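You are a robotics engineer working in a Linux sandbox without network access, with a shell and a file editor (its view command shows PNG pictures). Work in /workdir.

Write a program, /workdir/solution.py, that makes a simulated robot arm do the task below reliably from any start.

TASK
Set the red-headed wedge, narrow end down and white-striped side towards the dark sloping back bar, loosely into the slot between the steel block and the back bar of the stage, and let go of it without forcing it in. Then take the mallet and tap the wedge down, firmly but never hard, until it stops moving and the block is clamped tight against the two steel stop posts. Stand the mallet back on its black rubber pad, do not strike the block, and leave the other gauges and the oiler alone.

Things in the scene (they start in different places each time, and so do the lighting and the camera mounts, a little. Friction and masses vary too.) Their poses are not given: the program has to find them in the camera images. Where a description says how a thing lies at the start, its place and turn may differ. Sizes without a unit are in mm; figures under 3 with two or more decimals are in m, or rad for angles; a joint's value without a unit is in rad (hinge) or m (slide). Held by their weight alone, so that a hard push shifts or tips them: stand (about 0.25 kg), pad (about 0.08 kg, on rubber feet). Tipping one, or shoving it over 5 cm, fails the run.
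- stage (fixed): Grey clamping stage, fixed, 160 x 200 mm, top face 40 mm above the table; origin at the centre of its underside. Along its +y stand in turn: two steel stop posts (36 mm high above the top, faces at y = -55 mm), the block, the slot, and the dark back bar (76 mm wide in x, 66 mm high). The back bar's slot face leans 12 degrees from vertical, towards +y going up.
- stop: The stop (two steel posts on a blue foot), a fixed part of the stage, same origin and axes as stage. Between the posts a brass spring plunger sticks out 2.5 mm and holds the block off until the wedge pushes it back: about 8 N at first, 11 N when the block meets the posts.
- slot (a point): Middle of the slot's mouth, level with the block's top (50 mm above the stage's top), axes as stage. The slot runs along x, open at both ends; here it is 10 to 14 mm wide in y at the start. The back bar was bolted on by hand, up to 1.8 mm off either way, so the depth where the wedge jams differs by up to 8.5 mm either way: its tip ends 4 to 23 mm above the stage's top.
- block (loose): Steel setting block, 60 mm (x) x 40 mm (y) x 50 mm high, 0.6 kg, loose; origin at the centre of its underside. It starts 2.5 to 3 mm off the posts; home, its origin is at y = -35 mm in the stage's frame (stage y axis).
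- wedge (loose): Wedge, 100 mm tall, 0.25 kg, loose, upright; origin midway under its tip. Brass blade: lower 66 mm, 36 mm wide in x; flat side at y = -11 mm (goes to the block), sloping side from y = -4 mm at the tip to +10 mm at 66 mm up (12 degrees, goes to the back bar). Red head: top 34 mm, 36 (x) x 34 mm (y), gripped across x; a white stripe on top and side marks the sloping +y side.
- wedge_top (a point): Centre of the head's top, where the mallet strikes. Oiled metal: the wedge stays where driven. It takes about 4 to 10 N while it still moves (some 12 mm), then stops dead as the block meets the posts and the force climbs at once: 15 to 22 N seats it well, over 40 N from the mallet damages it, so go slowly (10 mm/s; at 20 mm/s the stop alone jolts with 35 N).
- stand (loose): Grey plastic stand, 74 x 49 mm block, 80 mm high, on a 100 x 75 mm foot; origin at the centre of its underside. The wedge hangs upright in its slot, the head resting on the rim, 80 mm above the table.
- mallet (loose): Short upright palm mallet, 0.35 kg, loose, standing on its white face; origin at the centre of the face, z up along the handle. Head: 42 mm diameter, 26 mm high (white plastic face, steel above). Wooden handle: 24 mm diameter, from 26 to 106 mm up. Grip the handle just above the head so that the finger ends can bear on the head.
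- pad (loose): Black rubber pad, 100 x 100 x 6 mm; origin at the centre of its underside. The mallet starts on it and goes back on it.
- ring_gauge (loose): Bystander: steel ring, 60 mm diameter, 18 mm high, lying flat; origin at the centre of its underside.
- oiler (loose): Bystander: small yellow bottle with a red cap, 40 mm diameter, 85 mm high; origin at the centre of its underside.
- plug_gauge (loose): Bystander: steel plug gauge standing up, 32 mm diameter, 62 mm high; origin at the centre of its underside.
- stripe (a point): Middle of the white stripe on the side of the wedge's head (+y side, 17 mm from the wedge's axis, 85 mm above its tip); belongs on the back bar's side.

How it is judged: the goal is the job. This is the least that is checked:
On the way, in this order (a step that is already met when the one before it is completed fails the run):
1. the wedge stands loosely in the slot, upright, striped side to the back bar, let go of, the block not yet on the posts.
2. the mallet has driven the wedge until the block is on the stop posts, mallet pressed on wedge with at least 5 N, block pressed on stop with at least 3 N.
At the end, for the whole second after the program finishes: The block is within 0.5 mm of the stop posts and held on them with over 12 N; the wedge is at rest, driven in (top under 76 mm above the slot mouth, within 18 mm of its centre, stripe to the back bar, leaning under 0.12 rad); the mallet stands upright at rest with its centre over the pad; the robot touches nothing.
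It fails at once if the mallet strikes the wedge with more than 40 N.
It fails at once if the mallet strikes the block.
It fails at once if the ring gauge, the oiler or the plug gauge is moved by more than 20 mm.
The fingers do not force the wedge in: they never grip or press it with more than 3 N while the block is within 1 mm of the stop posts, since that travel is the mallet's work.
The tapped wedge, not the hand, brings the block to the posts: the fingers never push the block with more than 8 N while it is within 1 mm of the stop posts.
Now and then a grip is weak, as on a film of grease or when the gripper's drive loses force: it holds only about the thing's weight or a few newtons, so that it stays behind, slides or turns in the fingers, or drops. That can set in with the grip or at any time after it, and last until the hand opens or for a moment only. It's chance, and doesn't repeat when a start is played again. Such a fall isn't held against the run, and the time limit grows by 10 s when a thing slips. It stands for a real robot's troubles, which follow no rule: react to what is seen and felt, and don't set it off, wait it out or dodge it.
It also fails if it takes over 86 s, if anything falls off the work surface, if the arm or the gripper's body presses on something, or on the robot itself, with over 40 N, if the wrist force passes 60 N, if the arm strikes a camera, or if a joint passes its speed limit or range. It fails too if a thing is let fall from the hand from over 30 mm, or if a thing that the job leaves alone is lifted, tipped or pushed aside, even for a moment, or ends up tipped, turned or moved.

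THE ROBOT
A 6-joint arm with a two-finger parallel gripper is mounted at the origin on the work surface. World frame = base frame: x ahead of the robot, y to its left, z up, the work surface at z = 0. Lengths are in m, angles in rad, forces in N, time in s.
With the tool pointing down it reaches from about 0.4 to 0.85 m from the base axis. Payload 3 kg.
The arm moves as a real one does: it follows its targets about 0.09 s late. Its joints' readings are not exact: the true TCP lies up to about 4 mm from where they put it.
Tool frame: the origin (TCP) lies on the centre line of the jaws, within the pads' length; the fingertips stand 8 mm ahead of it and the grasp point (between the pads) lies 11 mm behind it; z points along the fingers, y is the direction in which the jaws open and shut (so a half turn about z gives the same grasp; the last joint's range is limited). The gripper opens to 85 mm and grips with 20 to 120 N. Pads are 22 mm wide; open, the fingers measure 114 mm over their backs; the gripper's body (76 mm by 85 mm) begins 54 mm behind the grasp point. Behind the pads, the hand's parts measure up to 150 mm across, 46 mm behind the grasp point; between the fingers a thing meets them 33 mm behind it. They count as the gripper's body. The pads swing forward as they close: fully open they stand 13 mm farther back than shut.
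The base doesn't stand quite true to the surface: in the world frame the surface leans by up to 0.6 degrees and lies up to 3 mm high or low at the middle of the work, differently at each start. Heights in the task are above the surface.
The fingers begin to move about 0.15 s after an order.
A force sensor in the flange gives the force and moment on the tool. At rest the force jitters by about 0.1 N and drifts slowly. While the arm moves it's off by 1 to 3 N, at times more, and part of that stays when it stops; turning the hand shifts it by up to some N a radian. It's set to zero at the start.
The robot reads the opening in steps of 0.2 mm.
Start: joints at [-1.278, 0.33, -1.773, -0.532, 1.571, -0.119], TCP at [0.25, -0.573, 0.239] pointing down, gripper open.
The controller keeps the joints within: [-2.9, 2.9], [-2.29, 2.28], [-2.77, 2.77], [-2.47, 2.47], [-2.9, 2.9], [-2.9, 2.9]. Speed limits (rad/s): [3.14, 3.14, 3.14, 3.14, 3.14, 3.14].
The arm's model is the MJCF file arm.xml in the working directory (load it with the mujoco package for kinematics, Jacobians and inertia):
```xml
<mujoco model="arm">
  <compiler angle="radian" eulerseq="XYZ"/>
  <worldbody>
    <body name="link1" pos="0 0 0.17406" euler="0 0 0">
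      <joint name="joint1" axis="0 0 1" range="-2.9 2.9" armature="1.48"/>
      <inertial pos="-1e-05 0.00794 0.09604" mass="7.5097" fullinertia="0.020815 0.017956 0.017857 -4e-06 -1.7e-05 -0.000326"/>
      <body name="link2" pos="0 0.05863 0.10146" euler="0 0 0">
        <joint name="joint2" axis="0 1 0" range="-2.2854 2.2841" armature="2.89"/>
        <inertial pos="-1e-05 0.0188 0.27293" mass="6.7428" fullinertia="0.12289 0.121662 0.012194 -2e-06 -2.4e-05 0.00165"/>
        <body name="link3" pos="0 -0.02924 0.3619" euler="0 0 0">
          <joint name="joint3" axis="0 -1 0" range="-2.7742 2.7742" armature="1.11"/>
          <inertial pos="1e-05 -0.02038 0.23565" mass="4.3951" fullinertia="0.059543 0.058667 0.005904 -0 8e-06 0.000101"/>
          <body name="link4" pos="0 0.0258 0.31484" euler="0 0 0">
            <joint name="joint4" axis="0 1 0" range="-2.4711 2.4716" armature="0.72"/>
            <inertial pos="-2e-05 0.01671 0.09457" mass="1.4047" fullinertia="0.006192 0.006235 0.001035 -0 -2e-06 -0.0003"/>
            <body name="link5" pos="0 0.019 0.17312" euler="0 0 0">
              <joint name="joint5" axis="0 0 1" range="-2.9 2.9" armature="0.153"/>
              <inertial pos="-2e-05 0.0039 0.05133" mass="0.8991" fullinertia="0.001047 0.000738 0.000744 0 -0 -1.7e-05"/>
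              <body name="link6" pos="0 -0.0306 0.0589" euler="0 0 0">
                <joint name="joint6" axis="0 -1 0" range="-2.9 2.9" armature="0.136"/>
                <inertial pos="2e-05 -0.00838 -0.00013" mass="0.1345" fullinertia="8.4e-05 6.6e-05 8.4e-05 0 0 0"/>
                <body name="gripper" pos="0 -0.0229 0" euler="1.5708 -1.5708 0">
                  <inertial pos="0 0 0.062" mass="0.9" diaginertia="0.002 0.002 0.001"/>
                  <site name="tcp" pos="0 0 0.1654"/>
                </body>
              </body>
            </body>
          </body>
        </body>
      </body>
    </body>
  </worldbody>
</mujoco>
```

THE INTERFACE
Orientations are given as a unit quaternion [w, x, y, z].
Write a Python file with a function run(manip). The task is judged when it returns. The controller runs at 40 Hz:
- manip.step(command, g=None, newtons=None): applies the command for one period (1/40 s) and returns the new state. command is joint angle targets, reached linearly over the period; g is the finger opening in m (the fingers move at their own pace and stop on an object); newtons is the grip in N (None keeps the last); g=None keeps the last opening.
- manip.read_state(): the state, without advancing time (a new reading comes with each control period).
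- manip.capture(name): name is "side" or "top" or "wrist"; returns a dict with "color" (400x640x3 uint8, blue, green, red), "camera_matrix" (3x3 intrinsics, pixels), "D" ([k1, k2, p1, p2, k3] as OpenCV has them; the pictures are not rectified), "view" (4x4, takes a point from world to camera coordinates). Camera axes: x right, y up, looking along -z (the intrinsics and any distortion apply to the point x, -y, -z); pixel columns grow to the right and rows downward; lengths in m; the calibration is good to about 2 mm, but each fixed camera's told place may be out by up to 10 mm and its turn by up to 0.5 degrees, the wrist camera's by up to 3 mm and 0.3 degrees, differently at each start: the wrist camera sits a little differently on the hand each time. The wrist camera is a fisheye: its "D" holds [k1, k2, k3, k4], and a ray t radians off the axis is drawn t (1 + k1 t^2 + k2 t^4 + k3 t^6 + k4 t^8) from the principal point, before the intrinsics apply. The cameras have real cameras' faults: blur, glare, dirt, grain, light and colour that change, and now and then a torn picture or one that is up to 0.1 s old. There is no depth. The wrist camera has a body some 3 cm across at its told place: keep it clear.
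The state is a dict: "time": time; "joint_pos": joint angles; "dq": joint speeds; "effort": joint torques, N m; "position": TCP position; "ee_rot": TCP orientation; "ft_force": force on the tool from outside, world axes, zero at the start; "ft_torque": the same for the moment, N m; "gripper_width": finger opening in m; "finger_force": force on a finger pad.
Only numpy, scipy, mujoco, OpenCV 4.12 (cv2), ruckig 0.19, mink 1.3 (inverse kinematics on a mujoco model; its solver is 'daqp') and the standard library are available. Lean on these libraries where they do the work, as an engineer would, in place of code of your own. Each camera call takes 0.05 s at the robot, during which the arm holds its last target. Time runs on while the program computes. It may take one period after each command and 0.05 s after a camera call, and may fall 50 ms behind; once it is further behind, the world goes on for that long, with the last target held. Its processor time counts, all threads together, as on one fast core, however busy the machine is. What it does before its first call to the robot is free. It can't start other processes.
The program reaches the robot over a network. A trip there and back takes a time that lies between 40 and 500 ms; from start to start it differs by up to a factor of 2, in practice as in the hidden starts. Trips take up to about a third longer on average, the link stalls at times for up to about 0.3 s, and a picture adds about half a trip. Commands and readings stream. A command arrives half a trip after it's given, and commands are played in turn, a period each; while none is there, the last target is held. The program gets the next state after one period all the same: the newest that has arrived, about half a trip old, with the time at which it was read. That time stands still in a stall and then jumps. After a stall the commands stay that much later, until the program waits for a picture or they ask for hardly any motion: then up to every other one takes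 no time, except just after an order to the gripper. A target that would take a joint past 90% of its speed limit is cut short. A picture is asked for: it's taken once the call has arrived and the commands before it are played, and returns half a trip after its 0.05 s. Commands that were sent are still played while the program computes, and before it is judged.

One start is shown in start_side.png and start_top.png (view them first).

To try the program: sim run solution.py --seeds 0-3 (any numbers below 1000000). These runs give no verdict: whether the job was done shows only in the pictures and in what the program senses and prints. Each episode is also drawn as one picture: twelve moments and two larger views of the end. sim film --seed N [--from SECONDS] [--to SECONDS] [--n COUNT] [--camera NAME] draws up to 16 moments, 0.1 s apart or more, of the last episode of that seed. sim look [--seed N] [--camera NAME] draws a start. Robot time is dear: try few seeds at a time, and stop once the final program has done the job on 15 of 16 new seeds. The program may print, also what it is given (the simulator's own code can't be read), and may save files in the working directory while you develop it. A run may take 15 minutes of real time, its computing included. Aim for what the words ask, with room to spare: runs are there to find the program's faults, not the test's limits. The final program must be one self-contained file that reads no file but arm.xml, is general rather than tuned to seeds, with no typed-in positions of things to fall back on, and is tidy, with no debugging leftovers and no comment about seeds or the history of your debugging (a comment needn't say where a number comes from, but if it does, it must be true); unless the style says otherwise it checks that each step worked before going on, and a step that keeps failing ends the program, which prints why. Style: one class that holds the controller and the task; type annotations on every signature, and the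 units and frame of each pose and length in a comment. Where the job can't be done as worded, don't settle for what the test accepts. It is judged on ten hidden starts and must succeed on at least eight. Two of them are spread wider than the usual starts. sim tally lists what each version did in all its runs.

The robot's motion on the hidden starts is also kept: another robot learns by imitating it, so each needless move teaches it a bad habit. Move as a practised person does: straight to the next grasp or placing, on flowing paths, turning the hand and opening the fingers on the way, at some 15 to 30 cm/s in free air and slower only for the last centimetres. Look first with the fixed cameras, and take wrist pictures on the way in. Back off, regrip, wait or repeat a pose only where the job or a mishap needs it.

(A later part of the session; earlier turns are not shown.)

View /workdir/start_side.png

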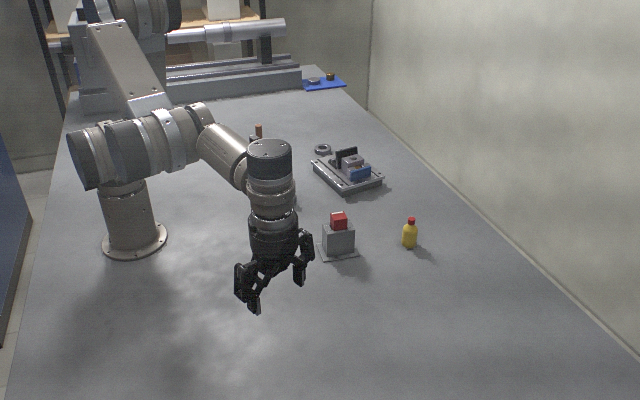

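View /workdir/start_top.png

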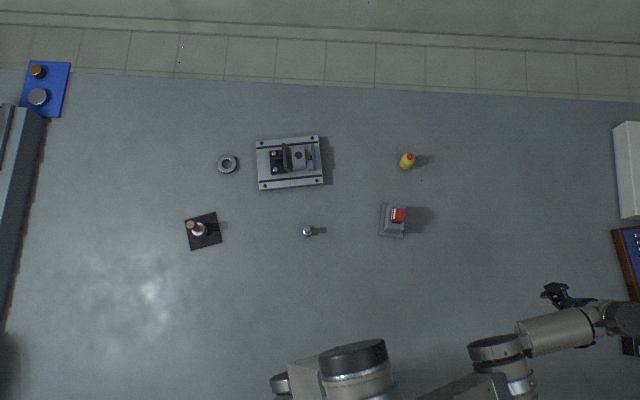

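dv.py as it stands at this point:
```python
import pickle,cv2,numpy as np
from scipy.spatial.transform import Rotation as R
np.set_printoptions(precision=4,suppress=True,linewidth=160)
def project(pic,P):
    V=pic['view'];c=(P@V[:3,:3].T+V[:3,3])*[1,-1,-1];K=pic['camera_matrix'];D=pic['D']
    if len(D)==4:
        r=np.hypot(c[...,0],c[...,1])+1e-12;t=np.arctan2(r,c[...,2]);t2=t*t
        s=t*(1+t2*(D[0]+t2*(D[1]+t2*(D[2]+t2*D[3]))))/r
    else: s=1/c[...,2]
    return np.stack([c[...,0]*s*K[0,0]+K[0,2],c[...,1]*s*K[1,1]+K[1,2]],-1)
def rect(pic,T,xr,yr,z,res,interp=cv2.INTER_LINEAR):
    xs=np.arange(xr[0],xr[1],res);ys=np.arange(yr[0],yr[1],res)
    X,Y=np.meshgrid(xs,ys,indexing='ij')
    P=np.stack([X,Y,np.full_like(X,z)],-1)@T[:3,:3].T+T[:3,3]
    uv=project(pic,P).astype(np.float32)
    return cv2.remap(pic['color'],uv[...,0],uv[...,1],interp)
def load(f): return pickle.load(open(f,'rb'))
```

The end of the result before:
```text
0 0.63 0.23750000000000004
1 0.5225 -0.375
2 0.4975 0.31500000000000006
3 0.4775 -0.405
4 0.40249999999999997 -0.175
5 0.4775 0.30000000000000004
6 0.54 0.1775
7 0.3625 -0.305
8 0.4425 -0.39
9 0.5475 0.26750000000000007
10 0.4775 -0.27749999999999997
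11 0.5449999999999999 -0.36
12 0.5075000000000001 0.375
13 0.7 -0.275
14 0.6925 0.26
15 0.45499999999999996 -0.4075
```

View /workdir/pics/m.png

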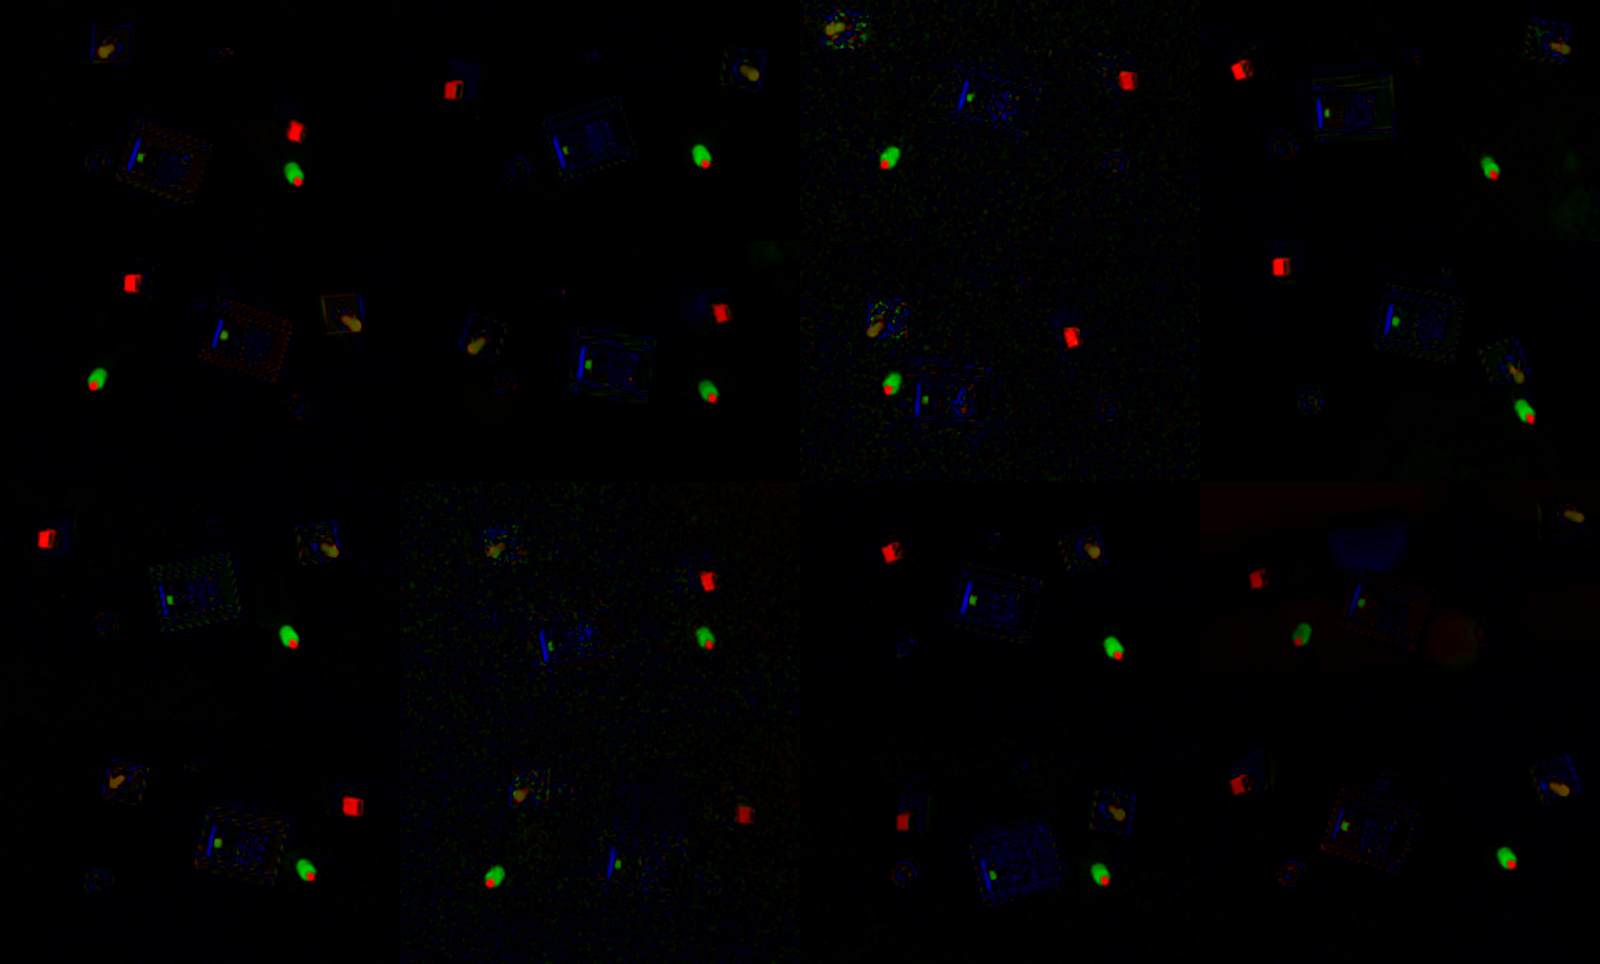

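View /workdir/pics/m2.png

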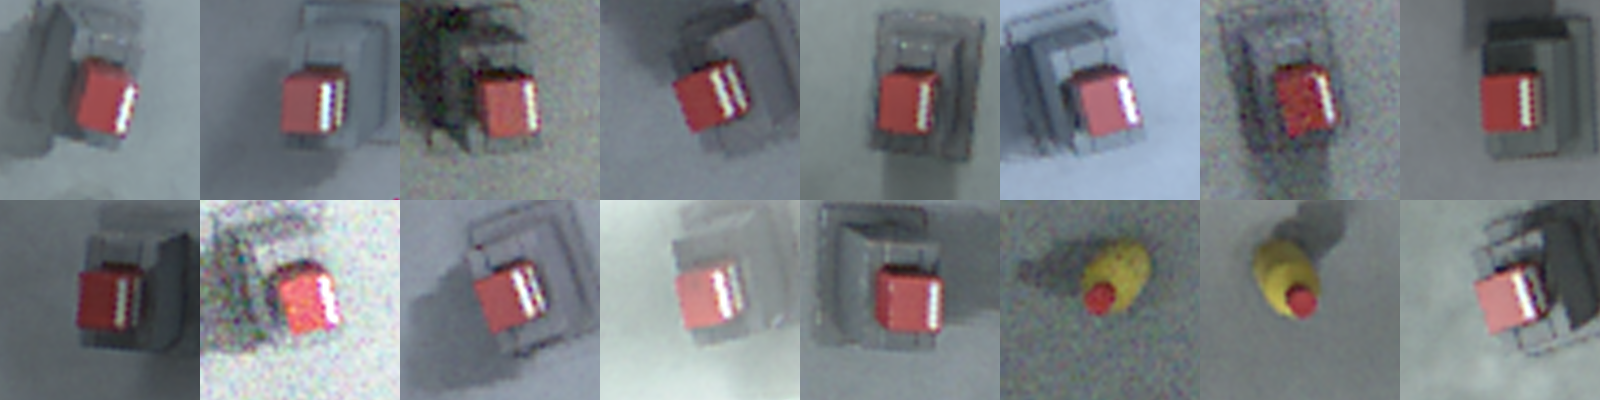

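```bash
cd /workdir; cat > ex1.py <<'E'
import pickle,cv2,numpy as np,mujoco,mink,time
from scipy.spatial.transform import Rotation as R
exec(open('dv.py').read())
model=mujoco.MjModel.from_xml_path('arm.xml');cfg=mink.Configuration(model)
task=mink.FrameTask('tcp','site',1.,.3,lm_damping=1e-6)
def ik(q,p,Rm):
    cfg.update(q);T=np.eye(4);T[:3,:3]=Rm;T[:3,3]=p
    task.set_target(mink.SE3.from_matrix(T))
    for _ in range(3): cfg.integrate_inplace(mink.solve_ik(cfg,[task],1.,'daqp',damping=1e-8),1.)
    return cfg.q.copy()
def rot(a): return R.from_rotvec([a[0],a[1],0]).as_matrix()@R.from_euler('z',a[2]).as_matrix()@np.diag([1.,-1,-1])
def run(m):
    s=m.read_state();top=m.capture('top');log=[];pics=[]
    q=s['joint_pos'].copy();x=np.r_[s['position'],0,0,np.radians(-66.4)]
    def go(t,T,g=None):
        nonlocal q,x
        x0=x.copy();t=np.array(t,float);n=int(T*40)
        for i in range(1,n+9):
            u=min(i/n,1);x=x0+(t-x0)*(10*u**3-15*u**4+6*u**5)
            t0=time.process_time();q=ik(q,x[:3],rot(x[3:]));t0=time.process_time()-t0
            s=m.step(q,g);log.append((x.copy(),q.copy(),s,t0))
    def snap(n):
        p=m.capture('wrist');p['s']=m.read_state();p['name']=n;pics.append(p)
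    def feat(z):
        f=cv2.GaussianBlur(rect(top,np.eye(4),(.3,.9),(-.55,.55),z,.0025),(0,0),1.0).astype(np.float32)
        f=f/np.median(f.reshape(-1,3),0);b,g,r=cv2.split(f);s=b+g+r+.6
        return (r-np.maximum(g,b)-np.abs(g-b)*.5)/s,(b-r)/s,(np.minimum(r,g)-b)/s,s
    def arg(a):
        i,j=np.unravel_index(a.argmax(),a.shape);return np.array([.3+i*.0025,-.55+j*.0025])
    B=lambda a,s:cv2.GaussianBlur(a,(0,0),s)
    red,_,y,_=feat(.114);w=arg(B(red,5)-3*np.maximum(B(y,6),0))
    _,b,y,_=feat(.076);st=arg(B(b,2)-B(b,8))+[0,.075]
    s_=feat(.006)[3];ma=arg(-B(s_,10)+B(s_,40))
    print(w,st,ma)
    h=-np.pi/2
    go([*w,.22,0,0,h],2.0,.06);snap('w0')
    go([*w,.16,0,0,h],.8);snap('w1')
    go([*w,.135,0,0,h],.6);snap('w2')
    go([*w,.24,0,0,h],.8)
    go([*st,.24,0,0,h],1.6);snap('s0')
    go([*st,.19,0,0,h],.8);snap('s1')
    go([*st,.14,0,0,h],.8);snap('s2')
    go([st[0]-.03,st[1]+.07,.16,0,0,h],.8);snap('s3')
    go([st[0]+.05,st[1]+.03,.16,0,0,h],.8);snap('s4')
    go([*st,.22,0,0,h],.8)
    sg=np.sign(ma[1])
    go([ma[0],ma[1]+sg*.05,.17,-sg*np.pi/4,0,sg*h],2.8);snap('m0')
    go([ma[0],ma[1]+sg*.05,.125,-sg*np.pi/4,0,sg*h],.8);snap('m1')
    pickle.dump(dict(top=top,pics=pics,log=log),open(f"data/ex_{top['view'][0,0]:.5f}.pkl",'wb'))
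E
sim run ex1.py --seeds 1,2 || sim run ex1.py --seeds 1-2; ls data pics
```

```text
seed 1: ran (18.67 s)
  peaks (forces smoothed over 0.04 s; joint_speed as a share of its limit): {'wrist_N': 1.49, 'joint_speed': 0.29}
  printed:
    [ 0.5075 -0.3525] [ 0.675  -0.0225] [0.49 0.35]
seed 2: ran (18.68 s)
  peaks (forces smoothed over 0.04 s; joint_speed as a share of its limit): {'wrist_N': 2.48, 'joint_speed': 0.8}
  printed:
    [0.485  0.2975] [ 0.545 -0.02 ] [0.4775 0.275 ]
seed 1 drawn, picture: /workdir/pics/film_19_1.png
seed 2 drawn, picture: /workdir/pics/film_19_2.png
2 run
data:
ex_-0.03759.pkl
ex_-0.09162.pkl
s0.pkl
s1.pkl
s10.pkl
s11.pkl
s12.pkl
s13.pkl
s14.pkl
s15.pkl
s2.pkl
s3.pkl
s4.pkl
s5.pkl
s6.pkl
s7.pkl
s8.pkl
s9.pkl

pics:
film_19_1.png
film_19_2.png
look_1.png
look_2.png
look_3.png
m.png
m2.png
```

View /workdir/pics/film_19_1.png

```bash
cd /workdir; python - <<'E'
from dv import *
for k,f in enumerate(['data/ex_-0.03759.pkl','data/ex_-0.09162.pkl']):
    d=load(f)
    ims=[cv2.resize(p['color'][90:310,200:440],None,fx=1.6,fy=1.6,interpolation=cv2.INTER_CUBIC) for p in d['pics']]
    cv2.imwrite(f'pics/m{k}.png',np.vstack([np.hstack(ims[:5]),np.hstack(ims[5:])]))
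    L=d['log']
    print(np.mean([l[3] for l in L]))
    for l in L[:140:4]: print(round(l[2]['time'],3),l[0][:3],(l[2]['position']-l[0][:3])*1000,l[2]['ft_force'],l[2]['gripper_width'])
    for p in d['pics']: print(p['name'],p['s']['time'],p['s']['position'],p['s']['ft_force'],p['s']['ft_torque'])
E
```

View /workdir/pics/m0.png

View /workdir/pics/m1.png

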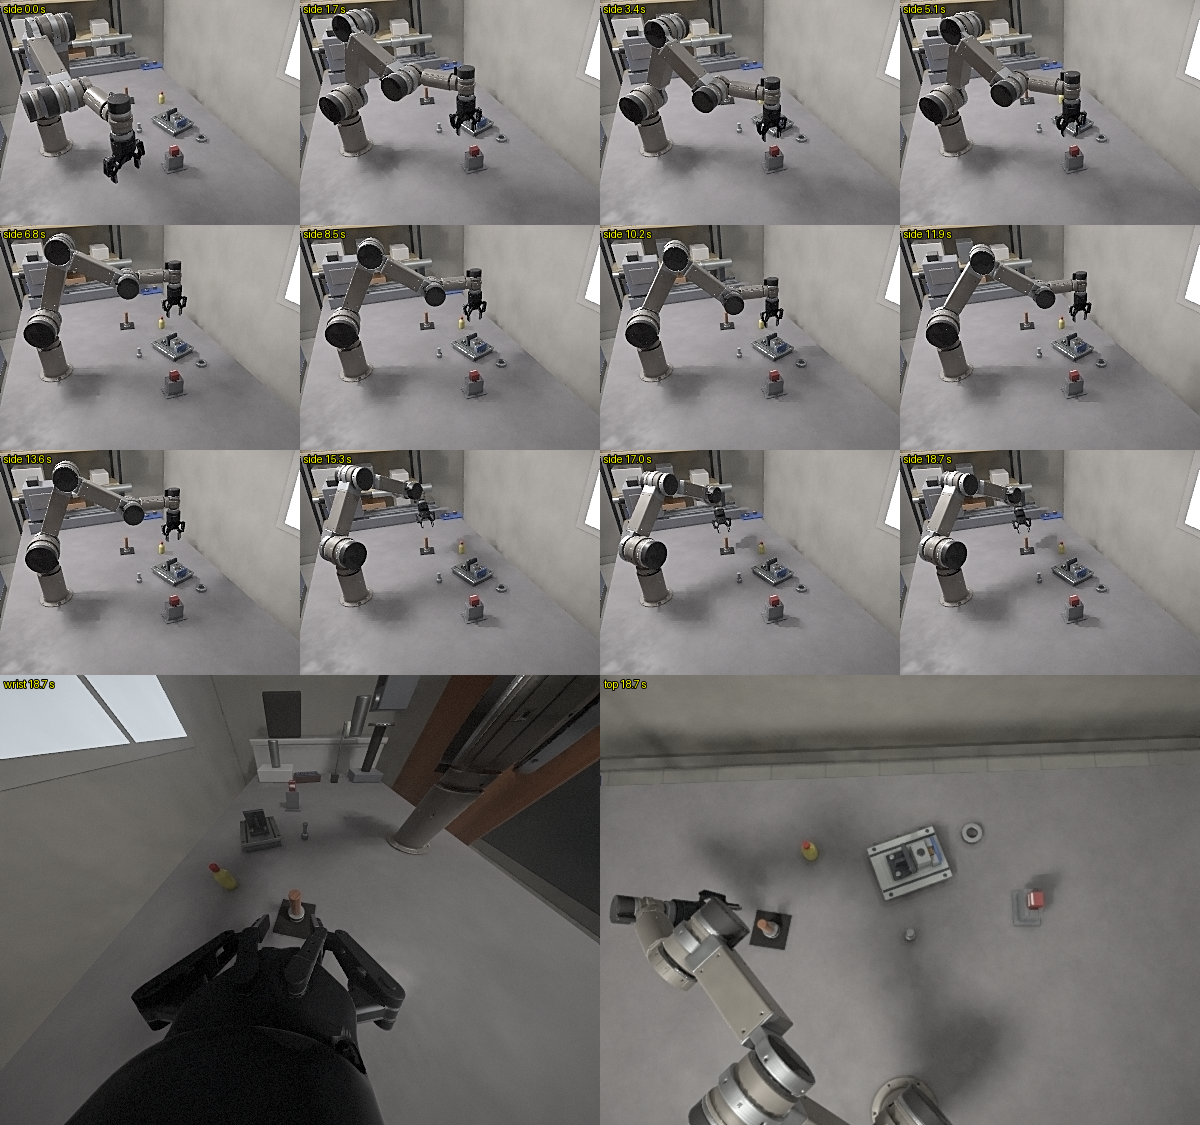

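```text
0.00039217242721519083
0.15 [ 0.25   -0.5726  0.2387] [-0.0222 -0.0194  0.0436] [0.0522 0.0066 0.0054] 0.085426
0.25 [ 0.2506 -0.5721  0.2387] [-0.5851 -0.4778  0.0346] [-0.0533  0.0026 -0.2368] 0.085426
0.35 [ 0.2531 -0.5699  0.2385] [-3.0926 -2.6238  0.2079] [-0.0437  0.1006  0.0083] 0.08397400000000001
0.45 [ 0.2585 -0.5653  0.2381] [-8.2897 -6.8644  0.265 ] [-0.7116 -0.4721  0.6949] 0.070906
0.55 [ 0.2675 -0.5576  0.2375] [-13.1177 -10.7694   0.2047] [-0.2917  0.3176  0.5844] 0.060258
0.642 [ 0.2802 -0.5468  0.2365] [-18.4585 -15.446    0.8275] [-0.744  -0.3261 -0.589 ] 0.060016
0.742 [ 0.2963 -0.533   0.2354] [-23.4124 -19.8096   1.3042] [-0.8169  0.1954 -1.0041] 0.060016
0.85 [ 0.3156 -0.5165  0.234 ] [-26.722  -22.7665   1.5935] [-1.4383 -1.0304 -0.3741] 0.060016
0.95 [ 0.3374 -0.4979  0.2324] [-30.3565 -25.9696   1.8984] [-0.6948 -0.4869 -0.0136] 0.060016
1.05 [ 0.3607 -0.478   0.2307] [-32.8609 -28.2104   2.132 ] [-2.135  -0.9266  1.1509] 0.060016
1.15 [ 0.3848 -0.4574  0.2289] [-34.1528 -29.4074   2.2152] [-2.4825 -1.428  -1.6914] 0.060016
1.25 [ 0.4086 -0.437   0.2272] [-34.0954 -29.4438   2.2588] [-1.1456 -0.7006  0.0928] 0.060016
1.35 [ 0.4313 -0.4177  0.2255] [-32.704  -28.4028   3.6436] [-1.5453 -0.7228  0.3287] 0.060016
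1.45 [ 0.4519 -0.4001  0.224 ] [-30.4336 -25.744    5.5975] [ 0.0617  0.3544 -0.1386] 0.060016
1.542 [ 0.4697 -0.3848  0.2228] [-29.9642 -22.3224   3.2325] [-1.8564 -0.2625 -0.3152] 0.060016
1.65 [ 0.4841 -0.3725  0.2217] [-24.2426 -16.6519   2.1543] [-2.5265  0.6877 -0.4372] 0.060016
1.75 [ 0.4949 -0.3632  0.2209] [-19.21   -12.4031   1.9199] [-2.4072 -0.4717 -0.5759] 0.060016
1.85 [ 0.5021 -0.3571  0.2204] [-13.8837  -7.9811   1.7437] [-1.5415 -0.2817  1.7011] 0.060016
1.95 [ 0.506  -0.3538  0.2201] [-8.9381 -4.1185  1.5924] [-1.4482 -0.1124 -0.3786] 0.060016
2.05 [ 0.5074 -0.3526  0.22  ] [-4.2714 -1.5356  1.4148] [-2.269  -0.6372  0.1472] 0.060016
2.15 [ 0.5075 -0.3525  0.22  ] [-1.3859 -0.0997  0.9499] [-2.4841 -0.5609 -0.2721] 0.060016
2.25 [ 0.5075 -0.3525  0.22  ] [-0.4271  0.1163  0.5915] [-2.3262 -1.0082 -0.1854] 0.060016
2.492 [ 0.5075 -0.3525  0.22  ] [ 0.0254 -0.1601  0.3808] [-2.7373 -0.6493 -0.1273] 0.060016
2.583 [ 0.5075 -0.3525  0.2182] [ 0.1109 -0.1875  2.1031] [-2.7934 -0.7249 -0.0042] 0.060016
2.683 [ 0.5075 -0.3525  0.2116] [ 0.0882 -0.1008  7.9259] [-2.571  -1.1489  0.5567] 0.060016
2.792 [ 0.5075 -0.3525  0.2003] [ 1.4798 -1.3206 16.7881] [-2.4143 -0.9505  1.9763] 0.060016
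2.892 [ 0.5075 -0.3525  0.1865] [ 1.6882 -1.4834 21.2068] [-2.9205 -0.4823  0.7872] 0.060016
2.992 [ 0.5075 -0.3525  0.1735] [ 1.5584 -1.395  20.7959] [-3.0278 -1.1763  0.0874] 0.060016
3.092 [ 0.5075 -0.3525  0.1644] [ 1.5528 -1.3449 16.306 ] [-2.6806 -0.8057 -1.1753] 0.060016
3.192 [ 0.5075 -0.3525  0.1604] [ 1.4436 -1.2963  9.2975] [-1.9219 -1.2752 -0.861 ] 0.060016
3.283 [ 0.5075 -0.3525  0.16  ] [ 1.0296 -0.9365  3.3579] [-2.1165 -0.6848 -0.4979] 0.060016
3.392 [ 0.5075 -0.3525  0.16  ] [ 0.6187 -0.5623  0.8678] [-2.4867 -1.0053  0.1527] 0.060016
3.625 [ 0.5075 -0.3525  0.16  ] [ 0.2257 -0.2164  0.315 ] [-2.1349 -0.8154  0.0524] 0.060016
3.733 [ 0.5075 -0.3525  0.1584] [ 0.1379 -0.0959  1.7643] [-2.2975 -0.7912  0.0259] 0.060016
3.833 [ 0.5075 -0.3525  0.1531] [ 0.1527 -0.1415  6.41  ] [-2.3387 -0.6702  0.1662] 0.060016
w0 2.4583 [ 0.5075 -0.3526  0.2204] [-2.7829 -0.8129 -0.1429] [-0.0032  0.0143 -0.0488]
w1 3.6 [ 0.5078 -0.3527  0.1603] [-2.1684 -0.7257 -0.0718] [-0.0052  0.0176 -0.0265]
w2 4.5417 [ 0.5075 -0.3525  0.1349] [-2.7843 -0.8258  0.0341] [ 0.0028  0.0182 -0.0388]
s0 7.4917 [ 0.6749 -0.0224  0.2403] [-2.7208 -1.2169  0.2217] [-0.0091  0.0167 -0.0333]
s1 8.625 [ 0.6751 -0.0224  0.1901] [-2.2927 -1.1077  0.3474] [-0.0062  0.0192 -0.0387]
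s2 9.775 [ 0.675  -0.0224  0.1399] [-2.346  -0.7807  0.5276] [-0.0085  0.0144 -0.0225]
s3 10.9167 [0.6453 0.0478 0.1603] [-1.8954 -0.9557 -0.0444] [-0.0103  0.0096 -0.031 ]
s4 12.0583 [0.7246 0.0088 0.1605] [-2.3455 -0.885   0.2995] [-0.0033  0.0174 -0.0426]
m0 16.2 [0.49   0.4    0.1702] [-2.8844  4.1016  3.3229] [ 0.4062  0.003  -0.0634]
m1 17.3417 [0.49   0.4001 0.125 ] [-2.4549  4.4601  3.1658] [ 0.4029  0.0052 -0.0618]
0.00036303349999999986
0.133 [ 0.2502 -0.5725  0.2387] [-0.0014 -0.0197 -0.0025] [-0.0074 -0.0338 -0.0898] 0.085426
0.233 [ 0.2507 -0.5706  0.2387] [-0.5433 -1.9267  0.0318] [-0.0681  0.001  -0.1146] 0.085426
0.333 [ 0.253  -0.5621  0.2385] [ -2.8754 -10.3602   0.3427] [ 0.2892 -1.12   -0.1172] 0.08397400000000001
0.433 [ 0.2579 -0.5437  0.2381] [ -7.8697 -23.8296   0.507 ] [-0.6656 -1.7394 -0.9059] 0.070906
0.533 [ 0.2661 -0.5134  0.2375] [-12.2325 -39.6112   0.7226] [-0.0833 -1.6773  0.0675] 0.060258
0.625 [ 0.2777 -0.4706  0.2365] [-17.5021 -59.5896   1.188 ] [-0.9881 -0.8801  0.6871] 0.060016
0.733 [ 0.2924 -0.4159  0.2354] [-20.9727 -74.0582   1.6721] [-0.2525 -2.4269 -0.2026] 0.060016
0.833 [ 0.31   -0.3508  0.234 ] [-24.55   -89.3883   2.2657] [-0.2346 -2.4117  0.5655] 0.060016
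0.933 [ 0.3298 -0.2774  0.2324] [ -27.2099 -101.8039    2.8201] [-0.977  -2.3322 -0.029 ] 0.060016
1.033 [ 0.3511 -0.1984  0.2307] [ -27.9241 -111.7573    4.8345] [-0.0292 -1.2607  0.7408] 0.060016
1.125 [ 0.3731 -0.1171  0.2289] [ -29.7074 -123.2786    5.9307] [ 0.0319 -0.8933  0.7606] 0.060016
1.233 [ 0.3948 -0.0366  0.2272] [ -27.173  -116.5666    5.7169] [-1.3889 -2.4071  0.4431] 0.060016
1.333 [0.4155 0.0399 0.2255] [ -27.171  -111.3004    4.9703] [ 0.374  -2.0854 -1.3556] 0.060016
1.425 [0.4343 0.1095 0.224 ] [ -30.0765 -108.4922    1.9055] [-0.2065 -1.6355 -2.9749] 0.060016
1.525 [0.4505 0.1697 0.2228] [-26.6012 -96.2393   2.4347] [ 0.9835  0.5032 -2.7582] 0.060016
1.633 [0.4637 0.2185 0.2217] [-21.0475 -75.5948   2.3297] [ 0.5308 -0.1867 -1.0395] 0.060016
1.733 [0.4735 0.2551 0.2209] [-16.6004 -58.7026   2.0246] [-0.3623 -0.3219 -0.8698] 0.060016
1.833 [0.4801 0.2793 0.2204] [-11.049  -40.9775   2.743 ] [ 0.8295  0.2157 -0.9589] 0.060016
1.933 [0.4836 0.2924 0.2201] [ -5.7528 -24.3824   3.6252] [-1.9155  0.0956 -0.1253] 0.060016
2.033 [0.4849 0.2971 0.22  ] [ -2.4681 -11.4187   3.1985] [-0.5156  0.1324 -0.1707] 0.060016
2.133 [0.485  0.2975 0.22  ] [-0.4703 -3.5404  2.3743] [-0.559  -0.2325 -0.141 ] 0.060016
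2.233 [0.485  0.2975 0.22  ] [ 0.0517 -1.1541  1.4744] [-0.8646 -0.6855 -0.0298] 0.060016
2.467 [0.485  0.2975 0.22  ] [ 0.0386 -0.3254  0.4231] [-0.6991 -1.163  -0.0129] 0.060016
2.567 [0.485  0.2975 0.2182] [ 0.0245 -0.1667  2.0338] [-0.574  -1.2382  0.1374] 0.060016
2.667 [0.485  0.2975 0.2116] [-0.0889 -0.1377  7.539 ] [-1.1598 -1.1043  0.4062] 0.060016
2.767 [0.485  0.2975 0.2003] [ 1.2132  0.5233 15.9701] [-0.2007 -0.0813  0.7949] 0.060016
2.867 [0.485  0.2975 0.1865] [ 1.7519  0.7553 20.6847] [-1.1579 -0.6291  0.6463] 0.060016
2.958 [0.485  0.2975 0.1735] [ 1.6586  0.7406 21.5933] [-0.8815 -1.2376  0.4526] 0.060016
3.067 [0.485  0.2975 0.1644] [ 1.6103  0.7061 15.9035] [-0.9664 -0.7515 -0.0204] 0.060016
3.158 [0.485  0.2975 0.1604] [1.57   0.6943 9.6722] [-0.321  -1.211   0.3355] 0.060016
3.267 [0.485  0.2975 0.16  ] [1.2014 0.515  2.8843] [-0.7472 -1.1678 -0.2642] 0.060016
3.367 [0.485  0.2975 0.16  ] [0.762  0.3338 0.8185] [-0.3154 -0.9224  0.2525] 0.060016
3.608 [0.485  0.2975 0.16  ] [0.2454 0.1397 0.2614] [-0.3257 -1.1447  0.5841] 0.060016
3.708 [0.485  0.2975 0.1584] [0.1261 0.0656 1.7347] [-0.301  -0.8952  0.5658] 0.060016
3.808 [0.485  0.2975 0.1531] [0.2057 0.0763 6.4047] [-0.5391 -0.4532  1.0668] 0.060016
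w0 2.4417 [0.4851 0.2971 0.2205] [-0.9163 -1.2877  0.3246] [0.0083 0.0054 0.0145]
w1 3.575 [0.4853 0.2976 0.1603] [-0.1813 -0.9258  0.5374] [0.0122 0.0067 0.0169]
w2 4.525 [0.485  0.2975 0.1349] [-0.0462 -0.826   0.3853] [0.0029 0.008  0.0148]
s0 7.4667 [ 0.5443 -0.0197  0.2395] [-0.9232 -0.4673  0.1193] [-0.0048  0.0019  0.0027]
s1 8.6083 [ 0.5454 -0.0201  0.1904] [-0.3184 -1.2478 -0.0856] [0.0086 0.0061 0.0235]
s2 9.75 [ 0.545 -0.02   0.14 ] [-0.8152 -1.1056  0.6239] [0.0051 0.0017 0.0085]
s3 10.8917 [0.515  0.0502 0.1601] [-0.1277 -1.1302  0.0867] [ 0.0122 -0.0008  0.0127]
s4 12.0333 [0.5946 0.0109 0.1602] [-0.3737 -0.9523  0.1909] [0.0086 0.0006 0.013 ]
m0 16.175 [0.4775 0.325  0.1701] [-0.8285  0.4062  1.4375] [ 0.4863  0.0235 -0.0014]
m1 17.3583 [0.4775 0.325  0.125 ] [-0.8098  0.4229  1.3215] [ 0.4889  0.0167 -0.0009]
```

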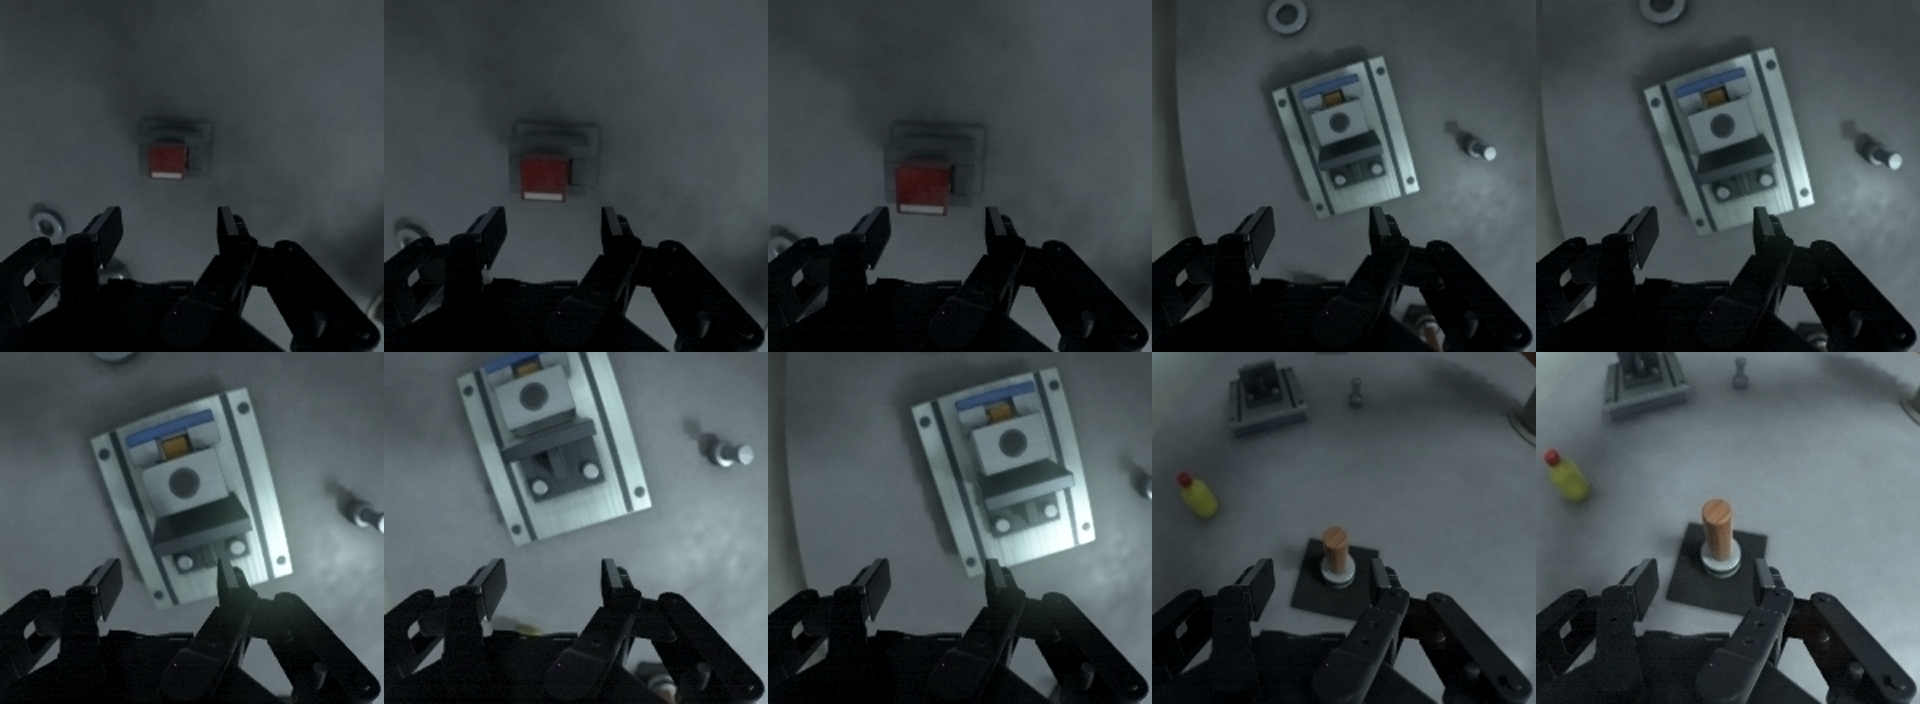

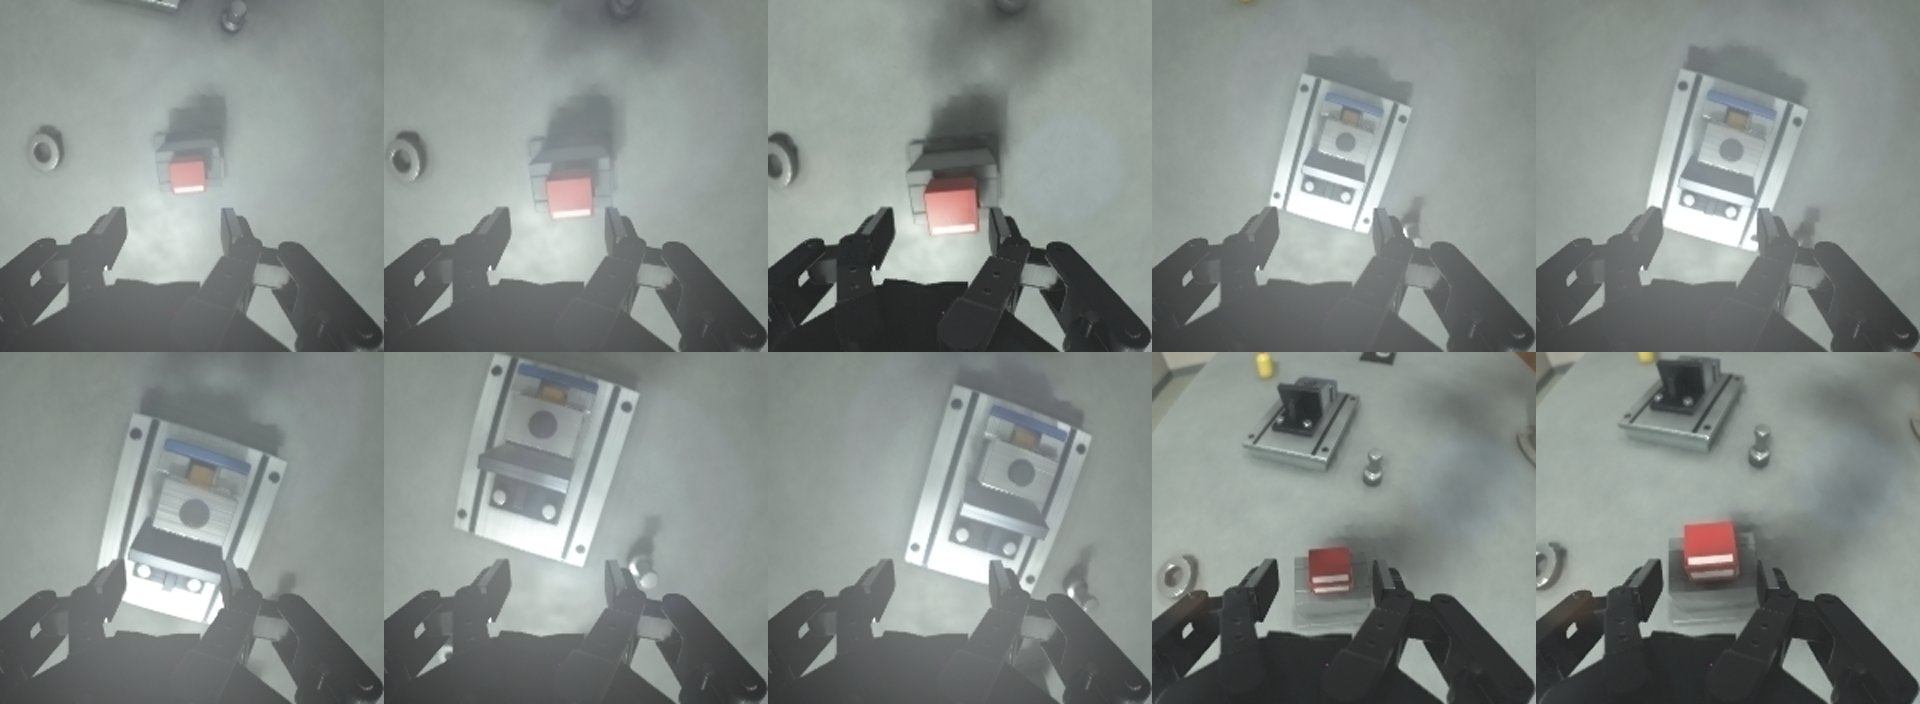

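```bash
cd /workdir; python - <<'E'
from dv import *
d=load('data/ex_-0.03759.pkl');P={p['name']:p for p in d['pics']}
def T(x,y,a,z=0):
    t=np.eye(4);t[:3,:3]=R.from_euler('z',a,degrees=True).as_matrix();t[:3,3]=[x,y,z];return t
def grid(im,xr,yr,res):
    im=cv2.convertScaleAbs(im,alpha=1.5)
    for v in np.arange(-100,101,20):
        i=int(round((v/1000-xr[0])/res));j=int(round((v/1000-yr[0])/res))
        cv2.line(im,(0,i),(12,i),(0,255,255));cv2.putText(im,str(v),(14,i+4),0,.35,(0,255,255))
        cv2.line(im,(j,0),(j,12),(0,255,255));cv2.putText(im,str(v),(j-10,24),0,.35,(0,255,255))
        for w in np.arange(-100,101,20): cv2.circle(im,(int(round((w/1000-yr[0])/res)),i),1,(0,0,255),-1)
    return im
t=T(.675,-.03,18)
rows=[]
for n in ['s2','s3']:
    rows.append(np.hstack([grid(rect(P[n],t,(-.1,.1),(-.12,.12),z,.0004,cv2.INTER_CUBIC),(-.1,.1),(-.12,.12),.0004) for z in [.04,.076,.09]]))
cv2.imwrite('pics/m.png',np.vstack(rows))
E
```

View /workdir/pics/m.png

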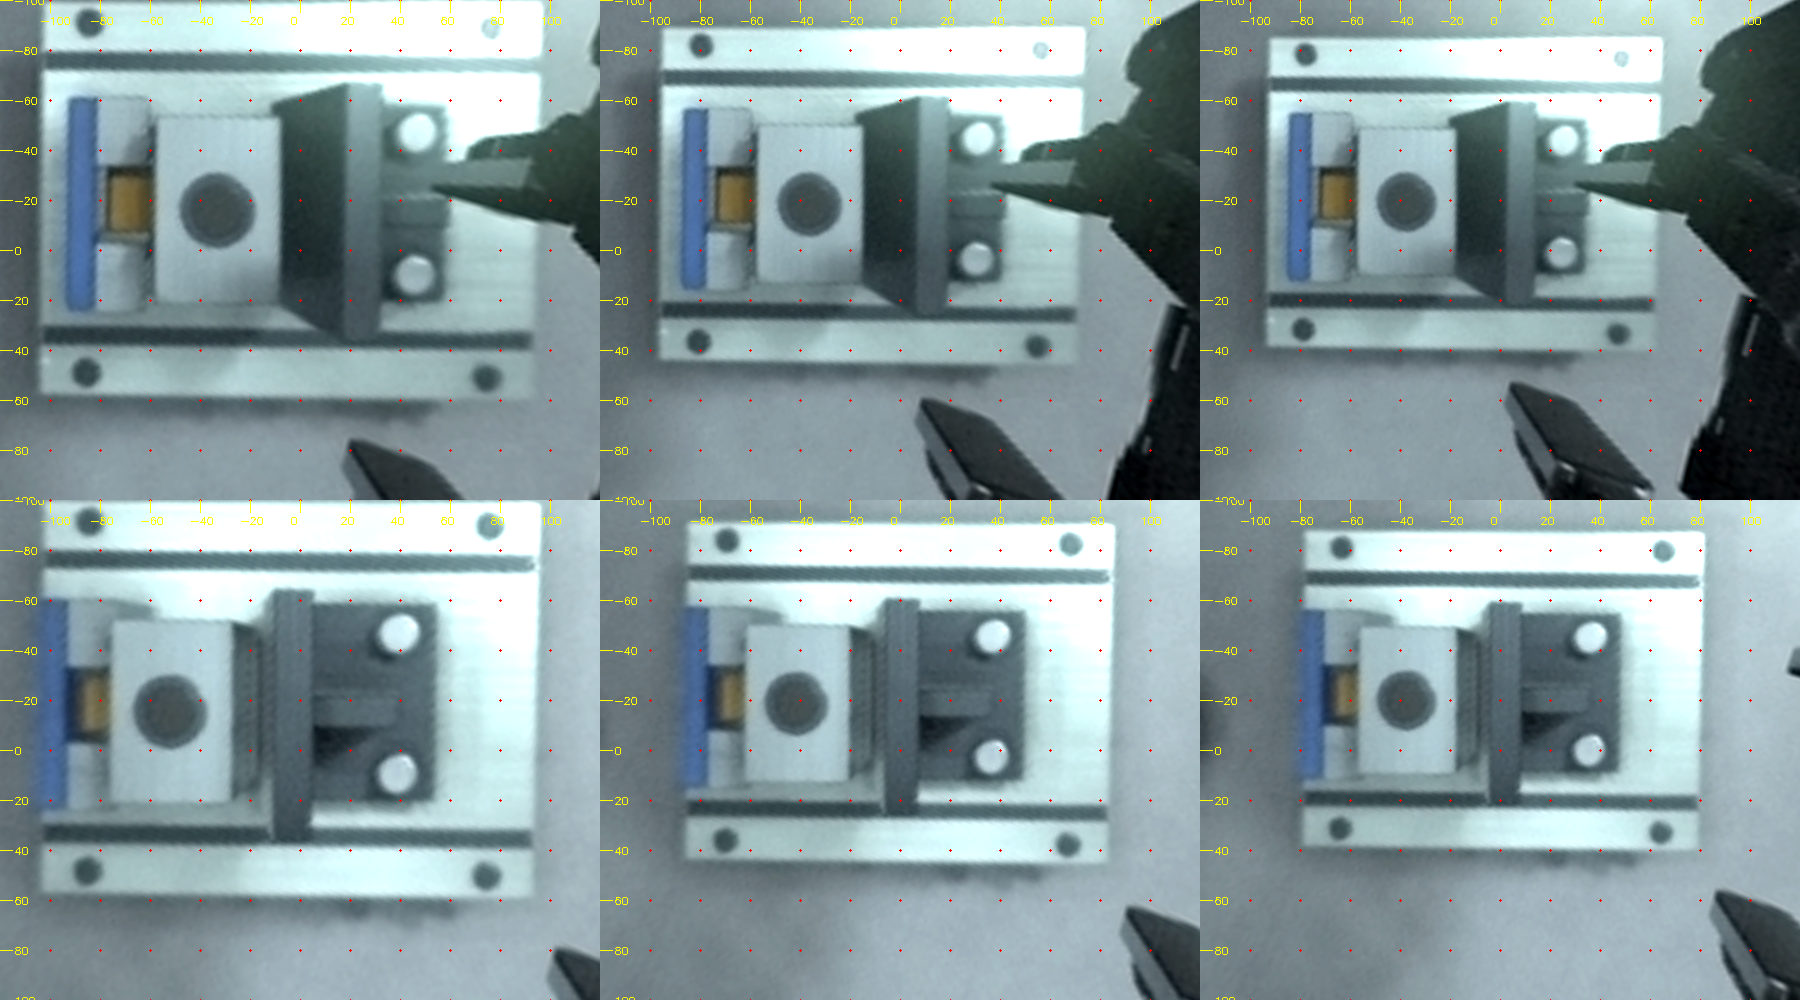

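```bash
cd /workdir; python - <<'E'
from dv import *
a=load('data/ex_-0.03759.pkl');A={p['name']:p for p in a['pics']}
b=load('data/ex_-0.09162.pkl');B={p['name']:p for p in b['pics']}
def c(p,x,y,al=1): return cv2.convertScaleAbs(cv2.resize(p['color'][y-45:y+45,x-45:x+45],None,fx=6,fy=6,interpolation=cv2.INTER_CUBIC),alpha=al)
cv2.imwrite('pics/m.png',np.vstack([np.hstack([c(A['w2'],300,200,2.2),c(B['w2'],315,210),c(B['m1'],310,215)]),np.hstack([c(A['m1'],315,215,1.3),c(A['m0'],315,225,1.5),c(B['m1'],290,125)])]))
E
```

View /workdir/pics/m.png

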